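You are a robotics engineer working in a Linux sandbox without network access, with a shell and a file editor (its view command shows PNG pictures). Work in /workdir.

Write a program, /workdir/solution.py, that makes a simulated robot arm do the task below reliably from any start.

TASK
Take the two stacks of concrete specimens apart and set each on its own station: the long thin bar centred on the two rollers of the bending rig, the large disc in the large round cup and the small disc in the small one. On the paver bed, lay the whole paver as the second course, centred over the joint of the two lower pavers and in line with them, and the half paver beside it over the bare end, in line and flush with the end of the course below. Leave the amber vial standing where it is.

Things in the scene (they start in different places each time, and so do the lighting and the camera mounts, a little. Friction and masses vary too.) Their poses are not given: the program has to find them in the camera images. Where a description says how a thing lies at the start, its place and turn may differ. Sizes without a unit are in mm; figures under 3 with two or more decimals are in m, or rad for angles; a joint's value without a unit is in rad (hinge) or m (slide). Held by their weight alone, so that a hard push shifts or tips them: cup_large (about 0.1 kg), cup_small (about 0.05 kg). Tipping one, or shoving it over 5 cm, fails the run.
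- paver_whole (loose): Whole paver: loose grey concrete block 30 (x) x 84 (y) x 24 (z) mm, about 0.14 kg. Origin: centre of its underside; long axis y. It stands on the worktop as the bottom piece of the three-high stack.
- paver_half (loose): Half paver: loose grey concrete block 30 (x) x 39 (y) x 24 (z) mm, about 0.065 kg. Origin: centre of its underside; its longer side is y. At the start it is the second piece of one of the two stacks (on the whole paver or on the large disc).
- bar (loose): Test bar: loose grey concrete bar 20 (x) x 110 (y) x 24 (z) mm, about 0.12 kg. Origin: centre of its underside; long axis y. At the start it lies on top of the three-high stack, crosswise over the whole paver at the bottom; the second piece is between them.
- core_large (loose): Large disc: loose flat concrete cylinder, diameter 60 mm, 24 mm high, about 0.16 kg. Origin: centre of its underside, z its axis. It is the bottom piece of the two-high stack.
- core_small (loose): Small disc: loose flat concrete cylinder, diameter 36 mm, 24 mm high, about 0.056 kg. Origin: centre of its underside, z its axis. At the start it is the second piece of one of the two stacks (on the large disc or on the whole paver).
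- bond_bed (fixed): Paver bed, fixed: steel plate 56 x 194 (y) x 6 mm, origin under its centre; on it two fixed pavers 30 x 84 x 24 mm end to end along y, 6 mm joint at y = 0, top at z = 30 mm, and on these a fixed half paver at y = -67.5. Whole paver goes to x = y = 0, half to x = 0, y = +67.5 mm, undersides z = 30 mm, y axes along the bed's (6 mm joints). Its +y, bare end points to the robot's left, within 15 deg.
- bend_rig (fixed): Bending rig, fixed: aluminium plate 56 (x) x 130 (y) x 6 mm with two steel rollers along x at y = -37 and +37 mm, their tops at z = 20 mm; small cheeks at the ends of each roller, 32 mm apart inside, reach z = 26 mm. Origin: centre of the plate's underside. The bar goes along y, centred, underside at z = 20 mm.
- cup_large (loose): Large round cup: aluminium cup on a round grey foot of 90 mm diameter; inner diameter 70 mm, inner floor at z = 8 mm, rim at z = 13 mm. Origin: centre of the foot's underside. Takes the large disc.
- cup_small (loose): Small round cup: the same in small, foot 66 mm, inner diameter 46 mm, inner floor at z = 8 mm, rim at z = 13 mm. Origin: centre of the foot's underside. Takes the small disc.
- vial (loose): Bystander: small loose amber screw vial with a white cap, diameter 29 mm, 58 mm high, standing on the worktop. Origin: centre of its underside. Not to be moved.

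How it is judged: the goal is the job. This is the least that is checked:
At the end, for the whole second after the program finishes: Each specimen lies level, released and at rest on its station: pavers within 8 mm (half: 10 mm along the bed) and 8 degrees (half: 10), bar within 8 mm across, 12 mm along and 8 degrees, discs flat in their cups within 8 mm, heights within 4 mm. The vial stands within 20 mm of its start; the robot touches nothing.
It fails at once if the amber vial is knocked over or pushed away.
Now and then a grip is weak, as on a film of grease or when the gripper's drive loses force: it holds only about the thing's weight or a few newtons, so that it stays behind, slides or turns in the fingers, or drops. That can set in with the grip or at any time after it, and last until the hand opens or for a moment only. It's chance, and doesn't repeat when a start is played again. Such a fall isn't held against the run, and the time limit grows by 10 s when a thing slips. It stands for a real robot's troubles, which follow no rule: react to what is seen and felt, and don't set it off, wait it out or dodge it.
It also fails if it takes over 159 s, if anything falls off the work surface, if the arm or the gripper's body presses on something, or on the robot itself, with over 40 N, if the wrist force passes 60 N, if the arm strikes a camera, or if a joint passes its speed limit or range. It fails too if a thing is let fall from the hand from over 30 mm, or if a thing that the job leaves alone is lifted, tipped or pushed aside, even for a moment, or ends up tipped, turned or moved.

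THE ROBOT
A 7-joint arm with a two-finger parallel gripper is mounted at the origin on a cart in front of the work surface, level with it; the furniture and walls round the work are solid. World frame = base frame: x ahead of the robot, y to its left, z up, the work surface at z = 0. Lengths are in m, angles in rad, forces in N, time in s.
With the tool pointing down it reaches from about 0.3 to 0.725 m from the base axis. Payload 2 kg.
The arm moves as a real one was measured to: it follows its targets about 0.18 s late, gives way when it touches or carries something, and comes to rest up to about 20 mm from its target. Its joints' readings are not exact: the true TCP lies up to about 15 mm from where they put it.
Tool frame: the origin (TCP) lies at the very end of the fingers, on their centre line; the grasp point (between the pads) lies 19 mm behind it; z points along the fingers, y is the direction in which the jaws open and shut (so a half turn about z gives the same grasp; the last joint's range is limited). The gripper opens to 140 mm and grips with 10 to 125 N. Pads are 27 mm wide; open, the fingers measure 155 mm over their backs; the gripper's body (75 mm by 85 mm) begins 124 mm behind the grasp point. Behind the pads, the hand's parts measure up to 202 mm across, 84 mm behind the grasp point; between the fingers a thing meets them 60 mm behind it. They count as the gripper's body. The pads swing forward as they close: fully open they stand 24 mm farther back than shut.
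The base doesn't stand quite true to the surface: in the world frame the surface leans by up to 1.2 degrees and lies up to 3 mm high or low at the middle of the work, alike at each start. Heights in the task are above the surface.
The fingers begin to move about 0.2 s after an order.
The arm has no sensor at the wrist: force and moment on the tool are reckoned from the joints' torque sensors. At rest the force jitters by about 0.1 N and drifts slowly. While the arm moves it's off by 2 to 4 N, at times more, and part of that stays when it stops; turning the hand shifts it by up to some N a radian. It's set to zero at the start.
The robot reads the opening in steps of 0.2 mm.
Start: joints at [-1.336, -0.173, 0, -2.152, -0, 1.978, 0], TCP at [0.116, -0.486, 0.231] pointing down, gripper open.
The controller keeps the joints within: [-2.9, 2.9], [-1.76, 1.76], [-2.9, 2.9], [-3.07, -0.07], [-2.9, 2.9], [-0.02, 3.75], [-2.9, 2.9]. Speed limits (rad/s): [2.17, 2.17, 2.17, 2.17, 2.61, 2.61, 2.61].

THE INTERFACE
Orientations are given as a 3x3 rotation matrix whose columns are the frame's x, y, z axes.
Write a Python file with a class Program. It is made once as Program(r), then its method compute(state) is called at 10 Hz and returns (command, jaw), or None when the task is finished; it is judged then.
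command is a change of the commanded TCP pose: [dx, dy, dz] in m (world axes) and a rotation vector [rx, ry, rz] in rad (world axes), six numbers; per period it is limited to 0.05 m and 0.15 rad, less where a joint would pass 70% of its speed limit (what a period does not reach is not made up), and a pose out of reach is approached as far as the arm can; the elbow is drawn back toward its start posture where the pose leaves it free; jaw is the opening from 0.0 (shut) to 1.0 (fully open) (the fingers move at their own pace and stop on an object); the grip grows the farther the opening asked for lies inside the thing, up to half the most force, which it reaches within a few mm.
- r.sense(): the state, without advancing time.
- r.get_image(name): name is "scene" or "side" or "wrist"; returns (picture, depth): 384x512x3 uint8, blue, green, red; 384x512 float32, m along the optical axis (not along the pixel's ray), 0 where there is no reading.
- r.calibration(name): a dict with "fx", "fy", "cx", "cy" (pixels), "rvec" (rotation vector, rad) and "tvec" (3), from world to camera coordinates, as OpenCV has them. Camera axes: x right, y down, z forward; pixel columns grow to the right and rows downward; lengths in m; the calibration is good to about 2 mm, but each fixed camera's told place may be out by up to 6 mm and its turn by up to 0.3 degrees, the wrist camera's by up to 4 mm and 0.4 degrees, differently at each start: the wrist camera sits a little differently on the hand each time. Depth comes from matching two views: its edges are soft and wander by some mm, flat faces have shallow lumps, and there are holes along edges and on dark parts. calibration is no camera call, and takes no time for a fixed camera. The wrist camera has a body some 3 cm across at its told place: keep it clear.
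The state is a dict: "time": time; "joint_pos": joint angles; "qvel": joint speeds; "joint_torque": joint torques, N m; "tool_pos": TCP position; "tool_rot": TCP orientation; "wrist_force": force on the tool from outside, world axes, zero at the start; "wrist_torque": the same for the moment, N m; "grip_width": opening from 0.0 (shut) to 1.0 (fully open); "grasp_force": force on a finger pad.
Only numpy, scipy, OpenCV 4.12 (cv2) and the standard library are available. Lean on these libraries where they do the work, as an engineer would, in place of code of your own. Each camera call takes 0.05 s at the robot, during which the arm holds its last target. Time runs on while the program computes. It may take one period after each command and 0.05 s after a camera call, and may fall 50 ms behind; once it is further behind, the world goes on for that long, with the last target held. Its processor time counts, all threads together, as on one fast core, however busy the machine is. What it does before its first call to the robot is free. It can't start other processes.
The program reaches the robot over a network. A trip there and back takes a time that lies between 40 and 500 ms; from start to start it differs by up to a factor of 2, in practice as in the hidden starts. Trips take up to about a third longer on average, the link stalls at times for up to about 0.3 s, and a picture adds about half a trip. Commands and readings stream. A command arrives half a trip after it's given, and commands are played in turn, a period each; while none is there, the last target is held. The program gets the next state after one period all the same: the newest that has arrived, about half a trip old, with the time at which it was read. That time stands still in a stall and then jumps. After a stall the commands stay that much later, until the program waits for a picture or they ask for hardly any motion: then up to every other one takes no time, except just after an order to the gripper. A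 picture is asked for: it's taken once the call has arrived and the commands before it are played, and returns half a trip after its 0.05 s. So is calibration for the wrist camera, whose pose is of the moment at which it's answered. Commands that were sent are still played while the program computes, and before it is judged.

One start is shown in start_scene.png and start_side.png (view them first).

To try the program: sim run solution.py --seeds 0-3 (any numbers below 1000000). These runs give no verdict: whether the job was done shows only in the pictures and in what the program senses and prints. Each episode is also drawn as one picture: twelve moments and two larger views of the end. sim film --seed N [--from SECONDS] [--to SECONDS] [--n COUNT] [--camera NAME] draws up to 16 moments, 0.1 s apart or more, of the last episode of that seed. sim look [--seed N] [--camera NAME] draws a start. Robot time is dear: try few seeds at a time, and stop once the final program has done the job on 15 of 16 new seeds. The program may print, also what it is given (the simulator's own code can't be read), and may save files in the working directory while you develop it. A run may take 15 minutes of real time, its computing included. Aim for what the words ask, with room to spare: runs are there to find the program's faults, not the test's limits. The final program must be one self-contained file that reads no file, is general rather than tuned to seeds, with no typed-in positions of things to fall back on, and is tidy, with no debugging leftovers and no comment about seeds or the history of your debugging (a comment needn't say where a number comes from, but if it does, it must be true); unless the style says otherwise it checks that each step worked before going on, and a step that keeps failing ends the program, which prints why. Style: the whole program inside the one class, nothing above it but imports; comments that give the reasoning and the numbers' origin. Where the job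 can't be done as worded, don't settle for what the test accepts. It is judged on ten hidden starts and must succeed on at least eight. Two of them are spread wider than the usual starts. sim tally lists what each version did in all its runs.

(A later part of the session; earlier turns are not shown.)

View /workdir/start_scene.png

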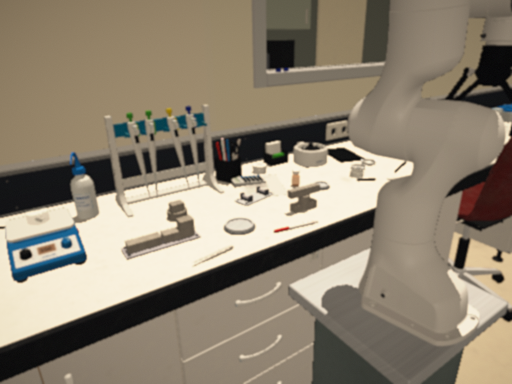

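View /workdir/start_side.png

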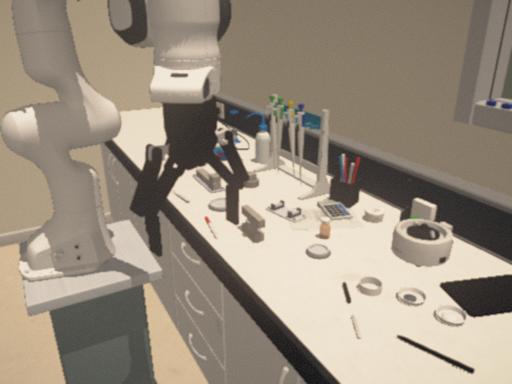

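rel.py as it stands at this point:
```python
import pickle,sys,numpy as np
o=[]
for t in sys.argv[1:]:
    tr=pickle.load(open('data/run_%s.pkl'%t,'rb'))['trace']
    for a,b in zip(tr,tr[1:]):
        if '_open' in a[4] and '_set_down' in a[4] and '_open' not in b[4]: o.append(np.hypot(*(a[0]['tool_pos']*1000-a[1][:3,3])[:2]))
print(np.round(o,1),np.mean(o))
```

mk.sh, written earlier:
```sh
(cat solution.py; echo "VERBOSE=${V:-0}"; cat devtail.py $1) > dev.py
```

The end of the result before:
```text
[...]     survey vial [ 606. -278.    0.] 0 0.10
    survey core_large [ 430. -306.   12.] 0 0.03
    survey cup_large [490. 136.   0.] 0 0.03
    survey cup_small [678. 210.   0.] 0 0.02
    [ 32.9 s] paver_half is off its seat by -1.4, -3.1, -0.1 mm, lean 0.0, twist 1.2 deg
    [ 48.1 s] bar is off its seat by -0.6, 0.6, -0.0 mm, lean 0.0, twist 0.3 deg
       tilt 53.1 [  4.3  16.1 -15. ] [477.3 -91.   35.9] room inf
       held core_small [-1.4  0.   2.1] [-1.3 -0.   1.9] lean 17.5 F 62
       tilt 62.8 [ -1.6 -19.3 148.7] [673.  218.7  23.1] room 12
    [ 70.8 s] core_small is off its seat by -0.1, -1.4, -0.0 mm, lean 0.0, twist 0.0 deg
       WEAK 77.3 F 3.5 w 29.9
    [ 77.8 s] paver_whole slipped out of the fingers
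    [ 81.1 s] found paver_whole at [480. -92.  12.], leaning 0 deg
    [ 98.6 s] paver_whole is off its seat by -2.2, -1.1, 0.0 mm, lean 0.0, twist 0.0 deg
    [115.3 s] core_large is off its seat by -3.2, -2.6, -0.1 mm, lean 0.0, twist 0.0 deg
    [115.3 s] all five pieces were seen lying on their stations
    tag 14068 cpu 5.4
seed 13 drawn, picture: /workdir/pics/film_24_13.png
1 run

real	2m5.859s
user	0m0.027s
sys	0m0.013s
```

```bash
cd /workdir && python3 rel.py 14068; cat t_side.py; sh mk.sh t_side.py; echo 'TIPS=["paver_half","core_small"]' >> dev.py; sim run dev.py --seeds 14
```

View /workdir/pics/film_24_13.png

```text
[2.6 0.6 1.3 2.2 3.9] 2.1299961112684755

Dev=Program
class Program(Dev):
    """dev only: first lays a piece on its side, then lets the program recover"""
    def __init__(s,r):
        super().__init__(r); s.todo=set(TIPS); s.special=False
    def _plan_grip(s,piece):
        if not s.special: return super()._plan_grip(piece)
        pose,size=s.poses[piece],s._size(piece); opts=[]
        if s._is_round(piece): ax=[(s._turn(0,0,a)@[1,0,0],size[0]) for a in np.arange(12)*np.pi/6]
        else: ax=[(f*pose[:3,1],size[1]) for f in(1,-1)]
        for (y,w),sg in product(ax,(1,-1,.67,-.67)):
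            out=s._turn(*y*sg*np.pi/4)@[0,0,1]
            opts.append((s._pose(pose[:3,3]+(6-s._setback(w))*out,np.c_[np.cross(y,-out),y,-out]),w,10*(abs(sg)<1)))
        return s._best(opts,piece)
    def _deliver(s,piece):
        if piece in s.todo:
            s.todo.discard(piece)
            yield from s._locate(piece); s.special=True
            yield from s._pick(piece); s.special=False
            # piece axis that is to point up: horizontal now, towards the hand
            hp=s.held.pose; k=1 if s._is_round(piece) else 0
            sg=-np.sign(hp[2,k]); up=np.eye(3)[k]*sg
            seat=s._pose((*s._free_spot(),s._size(piece)[0]/2),s._swing(up,(0,0,1)))
            seats=[s._pose(seat[:3,3],s._turn(0,0,a)@seat[:3,:3]) for a in np.arange(12)*np.pi/6+.3]
            seat,op=s._plan_release(seats)
            yield from s._travel(s._raised(seat,25)@np.linalg.inv(hp))
            s._measure_held((yield from s._look()))
            yield from s._set_down(seat,5,op)
            print('TIPPED',piece,s.state['time'],seat[:3,3])
            s.poses[piece]=s._pose(seat[:3,3])
            yield from s._search(piece)
        yield from super()._deliver(piece)
seed 14: stopped at 159.01 s: out of time (159.01 s, 3.63 s of it while the program computed)
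  peaks (forces smoothed over 0.04 s; joint_speed as a share of its limit): {'wrist_N': 9.08, 'joint_speed': 0.6}
  printed:
    mount [ -83.5  -12.9 -221.6] [-2.   0.6  2.8]
    survey bond_bed [380. 378.   0.] 10 0.08
    survey bar [452. -86.  60.] 7 0.19
    survey bend_rig [520.  96.   0.] 7 0.07
    survey vial [ 444. -392.    0.] 0 0.14
    survey core_large [490. 290.  12.] 0 0.04
    survey cup_large [ 650. -292.    0.] 0 0.02
    survey cup_small [540. -34.   0.] 0 0.02
       tilt 20.3 [  3.7 -29.9   7. ] [485.5 296.4  40.4] room inf
       held paver_half [0.9 0.  5.8] [-0.1 -0.   5.1] lean 30.2 F 63
       tilt 29.1 [-58.3  13.3  77.2] [ 385.  -233.7   16.5] room inf
    TIPPED paver_half 31.0667 [ 384. -238.   15.]
       35.7 shot 7 fit bar [447.8 -68.6  59.7] yaw 9.9 lean 2.2 misfit 0.070 moved [-2.2 -4.6 -0.3]
       35.7 shot 7 fit paver_whole [450.7 -79.4  11.8] yaw 7.7 lean 0.9 misfit 0.192 moved [-1.3  6.6 -0.2]
       35.7 shot 7 fit paver_whole [491.1 -82.7  -4.3] yaw 10.8 lean 32.9 misfit 0.106 moved [ -0.9  -0.7 -16.3]
       35.7 shot 7 fit core_small [ 471.6 -103.8   28.5] yaw 8.0 lean 16.5 misfit 0.216 moved [13.6  2.2 -7.5]
       35.7 shot 7 fit core_small [ 490. -108.   36.] yaw 7.5 lean 0.0 misfit inf moved [0. 0. 0.]
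    [ 35.7 s] found paver_half at [ 376. -243.   15.], leaning 87 deg
       tilt 40.8 [-43.7  10.6  75.6] [ 382.4 -235.7   18. ] room inf
    [ 43.3 s] laying paver_half flat on the worktop for a better grip
       held paver_half [0.3 0.  3.4] [0.6 0.  4.4] lean 43.3 F 62
       tilt 51.8 [ 37.5 -21.6  60. ] [ 380.3 -240.9   13.8] room inf
    [ 76.5 s] paver_half is off its seat by 0.3, 0.4, 0.0 mm, lean 0.0, twist 0.6 deg
    [ 94.5 s] bar is off its seat by -0.0, -1.1, -0.1 mm, lean 0.0, twist 0.1 deg
       tilt 100.7 [ 22.5  39.  -30. ] [458.4 -76.8  39.6] room inf
       held core_small [-0.2  0.   5.1] [-1.1 -0.   8.9] lean 46.8 F 59
       tilt 111.0 [-41.6 -11.7 -74.2] [ 496.6 -242.9   24.3] room inf
    TIPPED core_small 113.625 [ 498. -248.   18.]
    [117.9 s] found core_small at [ 496. -255.   18.], leaning 89 deg
       tilt 124.1 [ 43.   13.2 -73. ] [ 490.1 -255.9   20.9] room inf
    [125.9 s] laying core_small flat on the worktop for a better grip
       held core_small [0.2 0.  6.3] [0.4 0.  8.6] lean 45.0 F 61
       tilt 133.0 [-44.9   2.6 -88.6] [ 490.3 -249.7   16.8] room inf
    [152.1 s] core_small is off its seat by 0.9, -1.9, -0.1 mm, lean 0.0, twist 0.0 deg
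seed 14 drawn, picture: /workdir/pics/film_25_14.png
1 run
```

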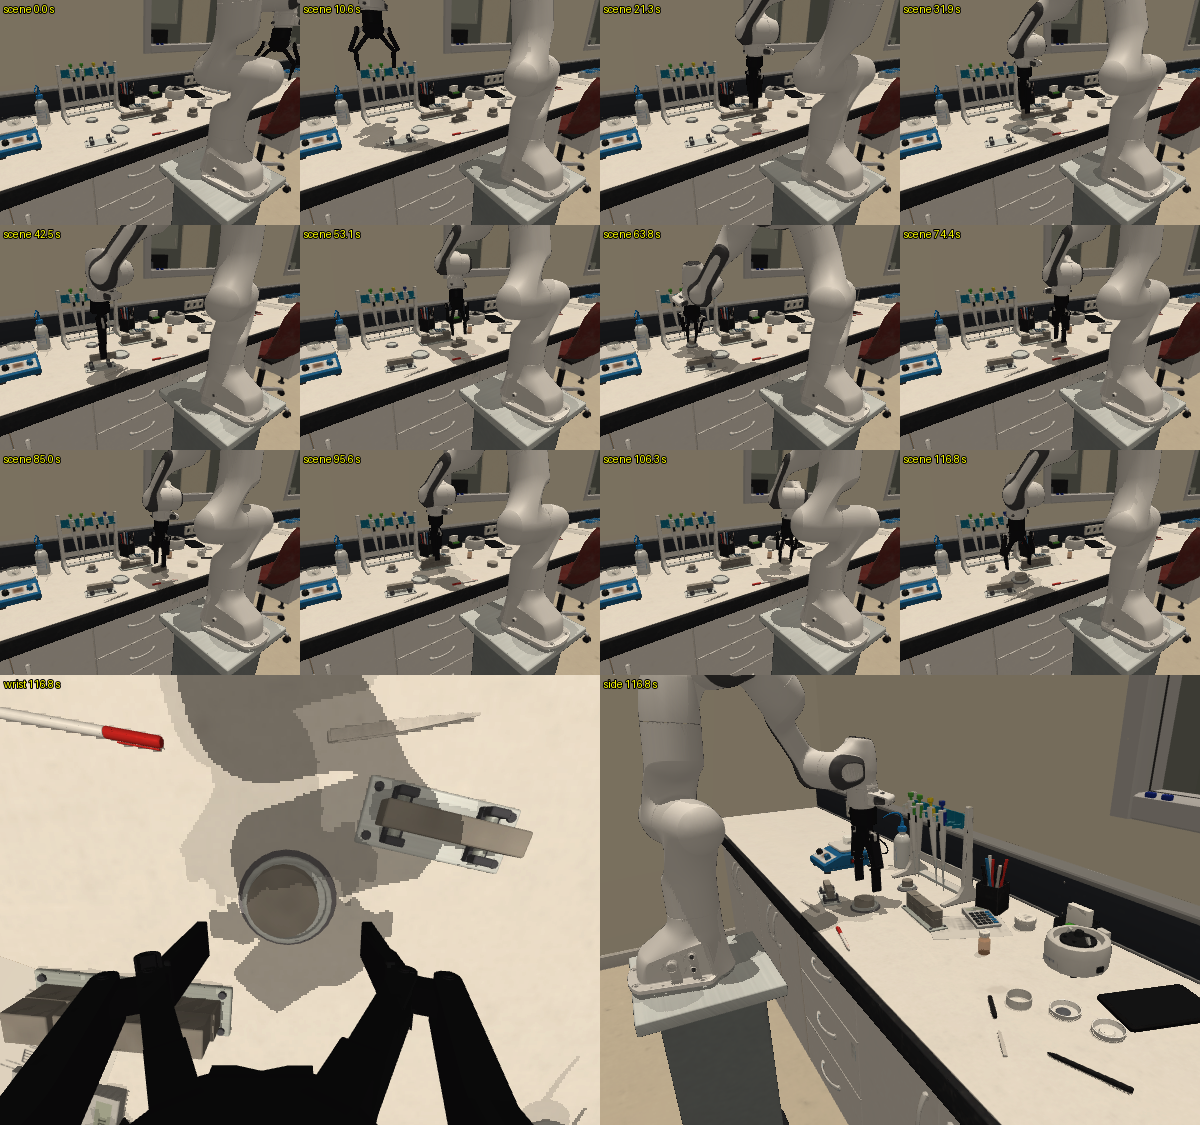

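```bash
cd /workdir && time sim run solution.py --seeds 100-103
```

```text
seed 100: ran (119.42 s, 3.34 s of it while the program computed)
  peaks (forces smoothed over 0.04 s; joint_speed as a share of its limit): {'wrist_N': 7.95, 'joint_speed': 0.47}
  printed:
    [ 30.9 s] core_small is off its seat by 1.0, -2.2, -0.5 mm, lean 0.0, twist 0.0 deg
    [ 48.8 s] bar is off its seat by -0.8, 0.2, -0.3 mm, lean 0.0, twist 0.1 deg
    [ 70.6 s] paver_half is off its seat by -0.8, -0.9, -0.5 mm, lean 0.0, twist 0.1 deg
    [ 93.0 s] paver_whole is off its seat by -1.9, -0.3, -0.5 mm, lean 0.0, twist 1.5 deg
    [101.1 s] core_large slipped out of the fingers
    [103.0 s] found core_large at [ 609. -277.   12.], leaning 0 deg
    [118.0 s] core_large is off its seat by 0.8, 0.2, -0.4 mm, lean 0.0, twist 0.0 deg
    [118.0 s] all five pieces were seen lying on their stations
seed 101: ran (102.77 s, 3.12 s of it while the program computed)
  peaks (forces smoothed over 0.04 s; joint_speed as a share of its limit): {'wrist_N': 7.21, 'joint_speed': 0.57}
  printed:
    [ 32.8 s] core_small is off its seat by 2.1, -1.2, 0.0 mm, lean 0.0, twist 0.0 deg
    [ 50.6 s] bar is off its seat by -0.2, -0.5, 0.1 mm, lean 0.0, twist 1.5 deg
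    [ 71.5 s] paver_half is off its seat by -1.5, -0.9, -0.1 mm, lean 0.0, twist 0.2 deg
    [ 86.5 s] paver_whole is off its seat by -1.1, -0.2, 0.1 mm, lean 0.0, twist 0.1 deg
    [101.4 s] core_large is off its seat by 0.3, 0.3, -0.0 mm, lean 0.0, twist 0.0 deg
    [101.4 s] all five pieces were seen lying on their stations
seed 102: ran (108.27 s, 3.23 s of it while the program computed)
  peaks (forces smoothed over 0.04 s; joint_speed as a share of its limit): {'wrist_N': 9.32, 'joint_speed': 0.6}
  printed:
    [ 32.7 s] core_small is off its seat by -2.9, 2.1, -0.5 mm, lean 0.0, twist 0.0 deg
    [ 48.2 s] bar is off its seat by -1.8, -1.9, -0.1 mm, lean 0.0, twist 0.8 deg
    [ 68.5 s] paver_half is off its seat by 0.6, -2.0, -0.1 mm, lean 0.0, twist 0.8 deg
    [ 89.7 s] paver_whole is off its seat by 0.7, -0.6, -0.0 mm, lean 0.0, twist 0.9 deg
    [106.9 s] core_large is off its seat by -1.2, 0.4, -0.1 mm, lean 0.0, twist 0.0 deg
    [106.9 s] all five pieces were seen lying on their stations
seed 103: ran (113.73 s, 3.05 s of it while the program computed)
  peaks (forces smoothed over 0.04 s; joint_speed as a share of its limit): {'wrist_N': 9.29, 'joint_speed': 0.6}
  printed:
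    [ 30.5 s] paver_half is off its seat by 0.8, -0.6, -0.1 mm, lean 0.0, twist 0.8 deg
    [ 48.3 s] bar is off its seat by 1.2, -1.6, -0.0 mm, lean 0.0, twist 1.1 deg
    [ 68.5 s] core_small is off its seat by 1.4, 0.6, -0.2 mm, lean 0.0, twist 0.0 deg
    [ 91.0 s] paver_whole is off its seat by 0.6, 0.2, -0.2 mm, lean 0.0, twist 0.1 deg
    [112.3 s] core_large is off its seat by -1.9, 1.1, -0.0 mm, lean 0.0, twist 0.0 deg
    [112.3 s] all five pieces were seen lying on their stations
seed 100 drawn, picture: /workdir/pics/film_29_100.png
seed 101 drawn, picture: /workdir/pics/film_29_101.png
seed 102 drawn, picture: /workdir/pics/film_29_102.png
seed 103 drawn, picture: /workdir/pics/film_29_103.png
4 run

real	2m16.833s
user	0m0.031s
sys	0m0.004s
```

```bash
cd /workdir && time sim run solution.py --seeds 104-107
```

View /workdir/pics/film_29_100.png

```text
seed 104: ran (99.51 s, 3.32 s of it while the program computed)
  peaks (forces smoothed over 0.04 s; joint_speed as a share of its limit): {'wrist_N': 9.34, 'joint_speed': 0.43}
  printed:
    [ 32.5 s] paver_half is off its seat by 0.9, -1.5, -0.2 mm, lean 0.0, twist 0.7 deg
    [ 48.1 s] bar is off its seat by 1.4, 1.2, -0.2 mm, lean 0.0, twist 0.3 deg
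    [ 62.6 s] core_small is off its seat by 0.9, -0.7, -0.2 mm, lean 0.0, twist 0.0 deg
    [ 80.4 s] paver_whole is off its seat by -1.2, -1.2, -0.3 mm, lean 0.0, twist 0.9 deg
    [ 98.1 s] core_large is off its seat by 0.4, 2.5, -0.2 mm, lean 0.0, twist 0.0 deg
    [ 98.1 s] all five pieces were seen lying on their stations
seed 105: ran (111.43 s, 3.54 s of it while the program computed)
  peaks (forces smoothed over 0.04 s; joint_speed as a share of its limit): {'wrist_N': 13.45, 'joint_speed': 0.51}
  printed:
    [ 24.6 s] paver_half slipped out of the fingers
    [ 27.5 s] found paver_half at [ 385. -278.   36.], leaning 0 deg
    [ 48.5 s] paver_half is off its seat by 0.4, -0.8, 0.1 mm, lean 0.0, twist 0.8 deg
    [ 63.7 s] bar is off its seat by 1.4, -0.8, 0.0 mm, lean 0.0, twist 0.6 deg
    [ 77.7 s] core_small is off its seat by 0.9, -0.4, -0.1 mm, lean 0.0, twist 0.0 deg
    [ 92.0 s] paver_whole is off its seat by 0.5, -1.4, 0.2 mm, lean 0.0, twist 0.8 deg
    [110.1 s] core_large is off its seat by 0.3, -0.5, -0.0 mm, lean 0.0, twist 0.0 deg
    [110.1 s] all five pieces were seen lying on their stations
seed 106: ran (120.07 s, 3.47 s of it while the program computed)
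  peaks (forces smoothed over 0.04 s; joint_speed as a share of its limit): {'wrist_N': 8.0, 'joint_speed': 0.51}
  printed:
    [ 36.2 s] paver_half is off its seat by -2.0, -1.0, 0.1 mm, lean 0.0, twist 0.0 deg
    [ 53.8 s] bar is off its seat by 0.9, -2.0, 0.1 mm, lean 0.0, twist 0.5 deg
    [ 70.0 s] core_small is off its seat by 0.9, -0.2, -0.3 mm, lean 0.0, twist 0.0 deg
    [ 78.8 s] paver_whole slipped out of the fingers
    [ 81.6 s] found paver_whole at [472. 249.  12.], leaning 0 deg
    [ 98.8 s] paver_whole is off its seat by -2.0, -0.5, -0.1 mm, lean 0.0, twist 0.2 deg
    [118.7 s] core_large is off its seat by 2.2, 1.2, -0.1 mm, lean 0.0, twist 0.0 deg
    [118.7 s] all five pieces were seen lying on their stations
seed 107: ran (103.21 s, 3.19 s of it while the program computed)
  peaks (forces smoothed over 0.04 s; joint_speed as a share of its limit): {'wrist_N': 12.89, 'joint_speed': 0.59}
  printed:
    [ 28.3 s] core_small is off its seat by 1.1, -0.7, -0.2 mm, lean 0.0, twist 0.0 deg
    [ 47.2 s] bar is off its seat by 3.2, -0.8, 0.0 mm, lean 0.0, twist 0.5 deg
    [ 68.5 s] paver_half is off its seat by -1.9, -1.6, -0.0 mm, lean 0.0, twist 0.4 deg
    [ 85.0 s] paver_whole is off its seat by -1.8, -1.2, -0.1 mm, lean 0.0, twist 0.7 deg
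    [101.8 s] core_large is off its seat by -0.9, 1.8, -0.3 mm, lean 0.0, twist 0.0 deg
    [101.8 s] all five pieces were seen lying on their stations
seed 104 drawn, picture: /workdir/pics/film_33_104.png
seed 105 drawn, picture: /workdir/pics/film_33_105.png
seed 106 drawn, picture: /workdir/pics/film_33_106.png
seed 107 drawn, picture: /workdir/pics/film_33_107.png
4 run

real	2m15.674s
user	0m0.029s
sys	0m0.004s
```

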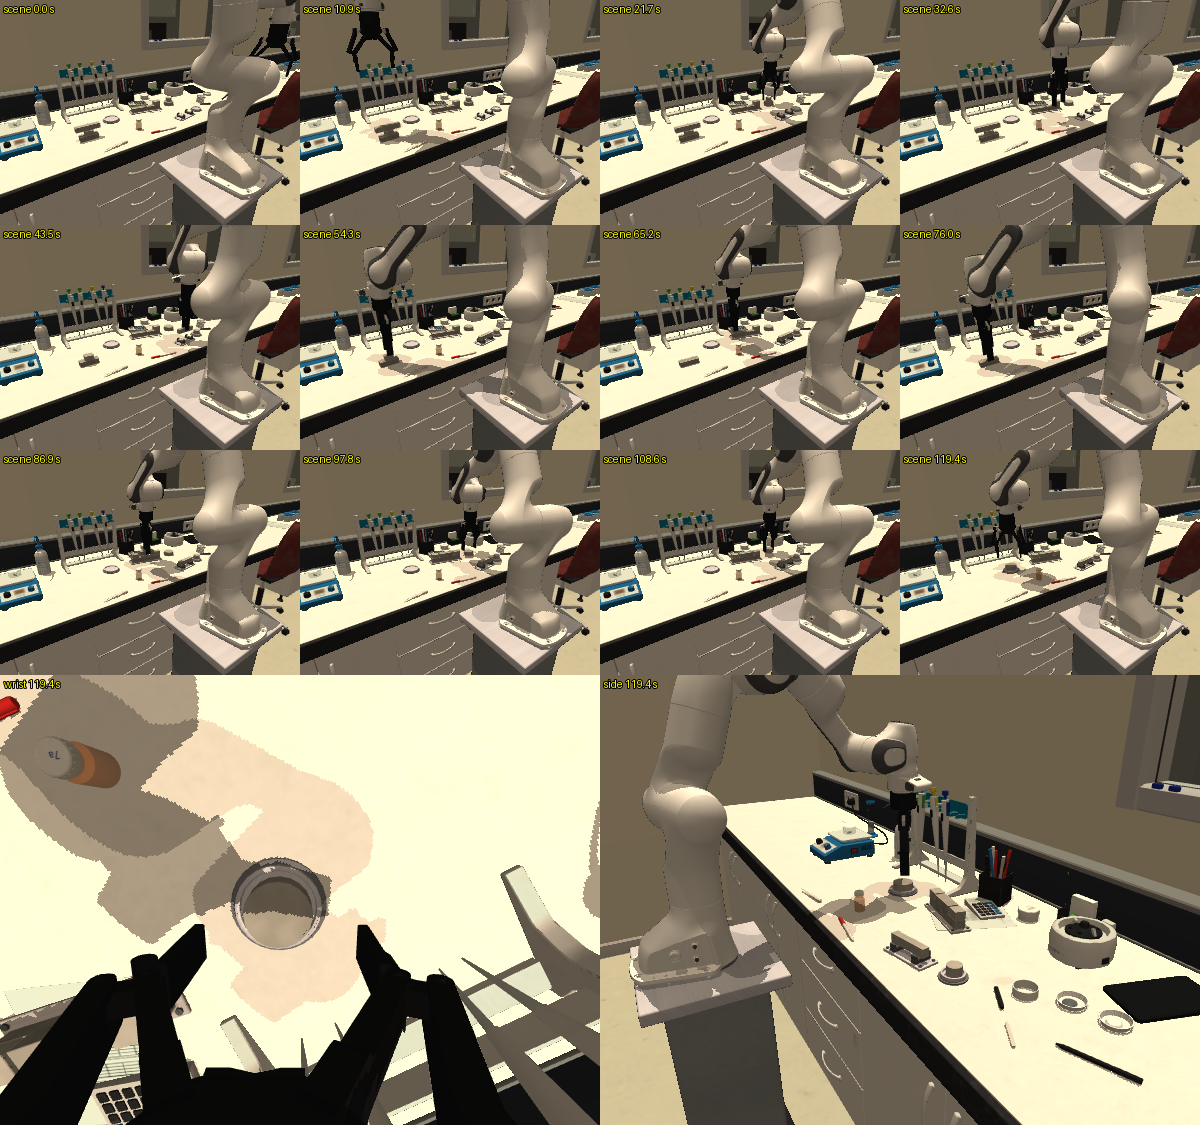

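```bash
cd /workdir && sim run solution.py --seeds 108-111
```

```text
seed 108: ran (95.76 s, 3.23 s of it while the program computed)
  peaks (forces smoothed over 0.04 s; joint_speed as a share of its limit): {'wrist_N': 10.7, 'joint_speed': 0.51}
  printed:
    [ 28.4 s] core_small is off its seat by 0.3, -0.8, -0.5 mm, lean 0.0, twist 0.0 deg
    [ 44.2 s] bar is off its seat by 0.7, 1.3, -0.0 mm, lean 0.0, twist 0.9 deg
    [ 61.1 s] paver_half is off its seat by 1.0, -1.6, -0.2 mm, lean 0.0, twist 1.2 deg
    [ 77.5 s] paver_whole is off its seat by -1.6, -2.3, -0.3 mm, lean 0.0, twist 0.2 deg
    [ 94.3 s] core_large is off its seat by -0.5, -4.3, -0.2 mm, lean 0.0, twist 0.0 deg
    [ 94.3 s] all five pieces were seen lying on their stations
seed 109: ran (104.11 s, 3.01 s of it while the program computed)
  peaks (forces smoothed over 0.04 s; joint_speed as a share of its limit): {'wrist_N': 10.25, 'joint_speed': 0.46}
  printed:
    [ 34.6 s] paver_half is off its seat by -2.1, -1.9, -0.1 mm, lean 0.0, twist 3.1 deg
    [ 50.2 s] bar is off its seat by 0.8, -0.3, -0.1 mm, lean 0.0, twist 1.0 deg
    [ 65.5 s] core_small is off its seat by -2.0, -1.8, -0.2 mm, lean 0.0, twist 0.0 deg
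    [ 86.2 s] paver_whole is off its seat by -3.5, 0.3, -0.1 mm, lean 0.0, twist 0.6 deg
    [102.7 s] core_large is off its seat by -0.0, -1.1, -0.1 mm, lean 0.0, twist 0.0 deg
    [102.7 s] all five pieces were seen lying on their stations
seed 110: ran (99.61 s, 3.62 s of it while the program computed)
  peaks (forces smoothed over 0.04 s; joint_speed as a share of its limit): {'wrist_N': 8.15, 'joint_speed': 0.59}
  printed:
    [ 29.4 s] paver_half is off its seat by -0.0, -0.4, 0.1 mm, lean 0.0, twist 0.4 deg
    [ 45.5 s] bar is off its seat by 0.3, -1.1, -0.2 mm, lean 0.0, twist 1.1 deg
    [ 62.1 s] core_small is off its seat by 1.2, -1.1, -0.2 mm, lean 0.0, twist 0.0 deg
    [ 79.8 s] paver_whole is off its seat by -0.7, -0.1, -0.1 mm, lean 0.0, twist 0.6 deg
    [ 98.2 s] core_large is off its seat by 1.2, -0.6, -0.1 mm, lean 0.0, twist 0.0 deg
    [ 98.2 s] all five pieces were seen lying on their stations
seed 111: ran (106.44 s, 3.66 s of it while the program computed)
  peaks (forces smoothed over 0.04 s; joint_speed as a share of its limit): {'wrist_N': 11.69, 'joint_speed': 0.59}
  printed:
    [ 30.6 s] paver_half is off its seat by -1.3, -0.1, -0.3 mm, lean 0.0, twist 1.2 deg
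    [ 49.1 s] bar is off its seat by 1.6, -0.9, -0.1 mm, lean 0.0, twist 0.2 deg
    [ 65.1 s] core_small is off its seat by -0.1, -0.1, -0.1 mm, lean 0.0, twist 0.0 deg
    [ 85.9 s] paver_whole is off its seat by -0.1, -1.1, -0.2 mm, lean 0.0, twist 0.5 deg
    [ 98.4 s] cup_large is not seen clearly
    [105.0 s] core_large is off its seat by 2.1, 1.2, -0.2 mm, lean 0.0, twist 0.0 deg
    [105.0 s] all five pieces were seen lying on their stations
seed 108 drawn, picture: /workdir/pics/film_37_108.png
seed 109 drawn, picture: /workdir/pics/film_37_109.png
seed 110 drawn, picture: /workdir/pics/film_37_110.png
seed 111 drawn, picture: /workdir/pics/film_37_111.png
4 run
```

```bash
cd /workdir && sim run solution.py --seeds 112-115; sim tally | tail -5
```

```text
seed 112: ran (110.43 s, 3.36 s of it while the program computed)
  peaks (forces smoothed over 0.04 s; joint_speed as a share of its limit): {'wrist_N': 10.36, 'joint_speed': 0.51}
  printed:
    [ 36.5 s] core_small is off its seat by 1.4, -2.1, -0.1 mm, lean 0.0, twist 0.0 deg
    [ 53.2 s] bar is off its seat by -0.4, 0.6, -0.2 mm, lean 0.0, twist 0.1 deg
    [ 72.5 s] paver_half is off its seat by -0.9, -1.9, 0.1 mm, lean 0.0, twist 0.1 deg
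    [ 95.2 s] paver_whole is off its seat by -0.7, -0.9, 0.0 mm, lean 0.0, twist 1.0 deg
    [109.0 s] core_large is off its seat by -0.8, -2.1, -0.1 mm, lean 0.0, twist 0.0 deg
    [109.0 s] all five pieces were seen lying on their stations
seed 113: ran (102.98 s, 3.23 s of it while the program computed)
  peaks (forces smoothed over 0.04 s; joint_speed as a share of its limit): {'wrist_N': 11.98, 'joint_speed': 0.51}
  printed:
    [ 30.4 s] core_small is off its seat by 1.3, -1.6, -0.1 mm, lean 0.0, twist 0.0 deg
    [ 44.0 s] bar is off its seat by -1.6, 1.4, 0.0 mm, lean 0.0, twist 0.1 deg
    [ 65.3 s] paver_half is off its seat by 0.2, -0.9, 0.1 mm, lean 0.0, twist 2.8 deg
    [ 84.5 s] paver_whole is off its seat by 0.3, -1.8, 0.1 mm, lean 0.0, twist 0.0 deg
    [ 95.1 s] cup_large is not seen clearly
    [101.6 s] core_large is off its seat by 1.3, -1.4, 0.1 mm, lean 0.0, twist 0.0 deg
    [101.6 s] all five pieces were seen lying on their stations
seed 114: ran (115.69 s, 4.28 s of it while the program computed)
  peaks (forces smoothed over 0.04 s; joint_speed as a share of its limit): {'wrist_N': 12.57, 'joint_speed': 0.51}
  printed:
    [ 32.7 s] paver_half is off its seat by -0.8, -1.6, -0.0 mm, lean 0.0, twist 1.0 deg
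    [ 47.7 s] bar is off its seat by -0.0, -1.0, 0.0 mm, lean 0.0, twist 0.3 deg
    [ 64.9 s] core_small is off its seat by -0.9, -0.5, -0.4 mm, lean 0.0, twist 0.0 deg
    [ 73.4 s] paver_whole slipped out of the fingers
    [ 76.2 s] found paver_whole at [ 644. -111.   12.], leaning 0 deg
    [ 97.8 s] paver_whole is off its seat by -0.1, -2.1, 0.1 mm, lean 0.0, twist 0.1 deg
    [114.2 s] core_large is off its seat by 0.9, -1.3, -0.3 mm, lean 0.0, twist 0.0 deg
    [114.2 s] all five pieces were seen lying on their stations
seed 115: ran (106.6 s, 3.19 s of it while the program computed)
  peaks (forces smoothed over 0.04 s; joint_speed as a share of its limit): {'wrist_N': 9.11, 'joint_speed': 0.61}
  printed:
    [ 30.8 s] paver_half is off its seat by 1.7, -0.7, 0.2 mm, lean 0.0, twist 0.3 deg
    [ 47.1 s] bar is off its seat by 0.4, 0.1, -0.0 mm, lean 0.0, twist 0.0 deg
    [ 63.2 s] core_small is off its seat by -0.6, -1.6, 0.1 mm, lean 0.0, twist 0.0 deg
    [ 85.4 s] paver_whole is off its seat by -0.7, -2.4, 0.1 mm, lean 0.0, twist 0.7 deg
    [105.1 s] core_large is off its seat by 1.0, -0.1, -0.0 mm, lean 0.0, twist 0.0 deg
    [105.1 s] all five pieces were seen lying on their stations
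seed 112 drawn, picture: /workdir/pics/film_41_112.png
seed 113 drawn, picture: /workdir/pics/film_41_113.png
seed 114 drawn, picture: /workdir/pics/film_41_114.png
seed 115 drawn, picture: /workdir/pics/film_41_115.png
4 run
version 12, dev.py: 1 runs, on seeds 6; peak wrist force 36 N, highest fall 1 mm, largest shift of a thing to be left alone 0 mm
version 13, dev.py: 7 runs, on seeds 3,5-6,10-13; peak wrist force 12 N, highest fall 1 mm, largest shift of a thing to be left alone 0 mm
version 14, dev.py: 1 runs, on seeds 13; peak wrist force 12 N, highest fall 0 mm, largest shift of a thing to be left alone 0 mm
version 15, dev.py: 1 runs, on seeds 14; peak wrist force 9 N, highest fall 0 mm, largest shift of a thing to be left alone 0 mm
version 16, solution.py as it stands: 16 runs, on seeds 100-115; peak wrist force 13 N, highest fall 1 mm, largest shift of a thing to be left alone 0 mm
```

```bash
cd /workdir && python3 - <<'E'
import cv2,glob,numpy as np
ims=[]
for s in range(100,116):
    im=cv2.imread(glob.glob(f'pics/film_*_{s}.png')[0])[675:,600:][130:340,170:430]
    im=cv2.resize(im,None,fx=1.9,fy=1.9,interpolation=cv2.INTER_CUBIC)
    cv2.putText(im,str(s),(5,22),0,.8,(0,255,255),2); ims.append(im)
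for k in (0,1):
    cv2.imwrite(f'ends{k}.png',np.vstack([np.hstack(ims[8*k+4*r:8*k+4*r+4]) for r in range(2)]))
E
grep -niE "seed|debug|todo|open\(.*['\"]" solution.py; awk 'length>120' solution.py | wc -l; python3 -m pyflakes solution.py 2>&1 | head; wc -l solution.py
```

View /workdir/ends0.png

View /workdir/ends1.png

```text
0
1233 solution.py
```

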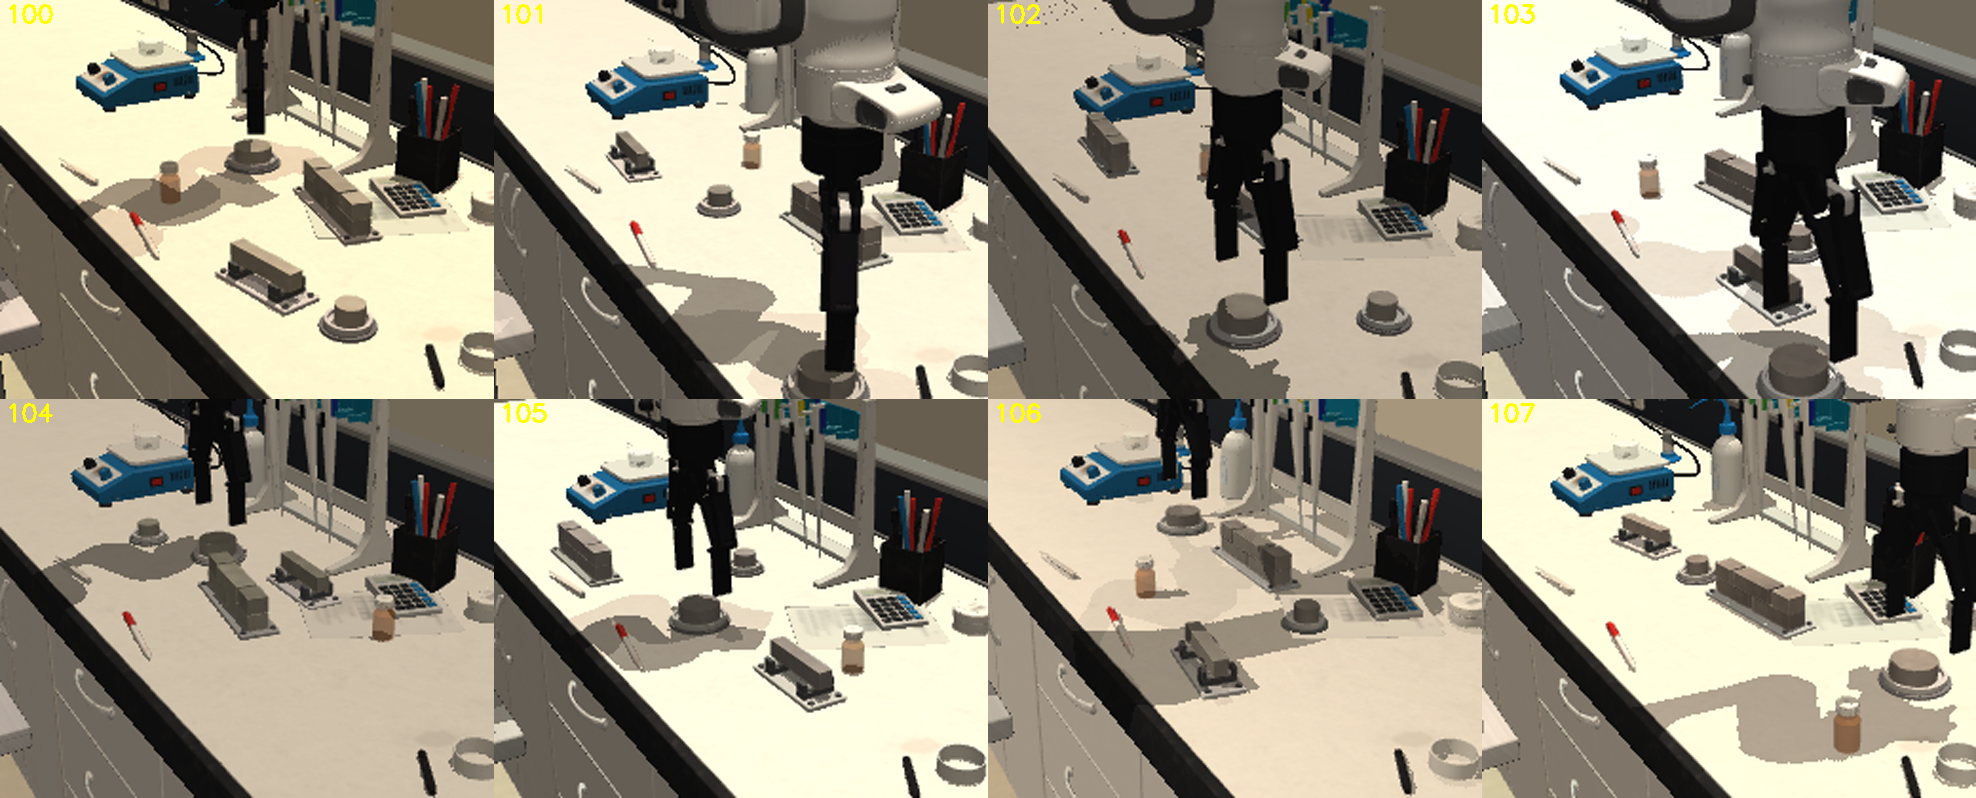

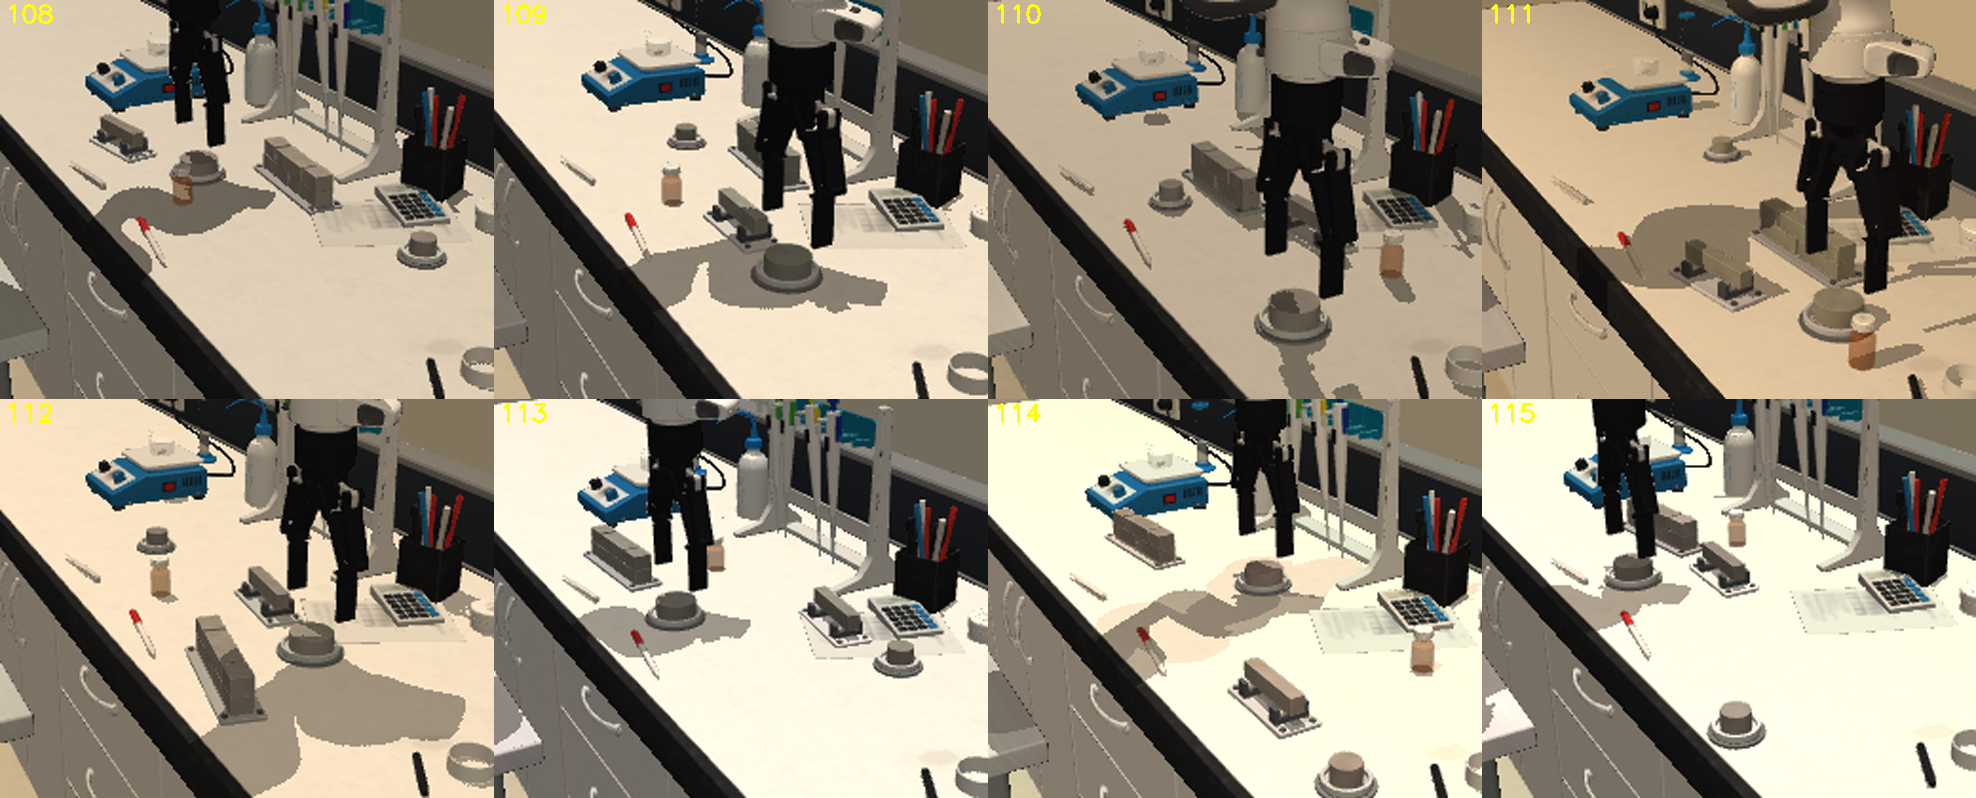

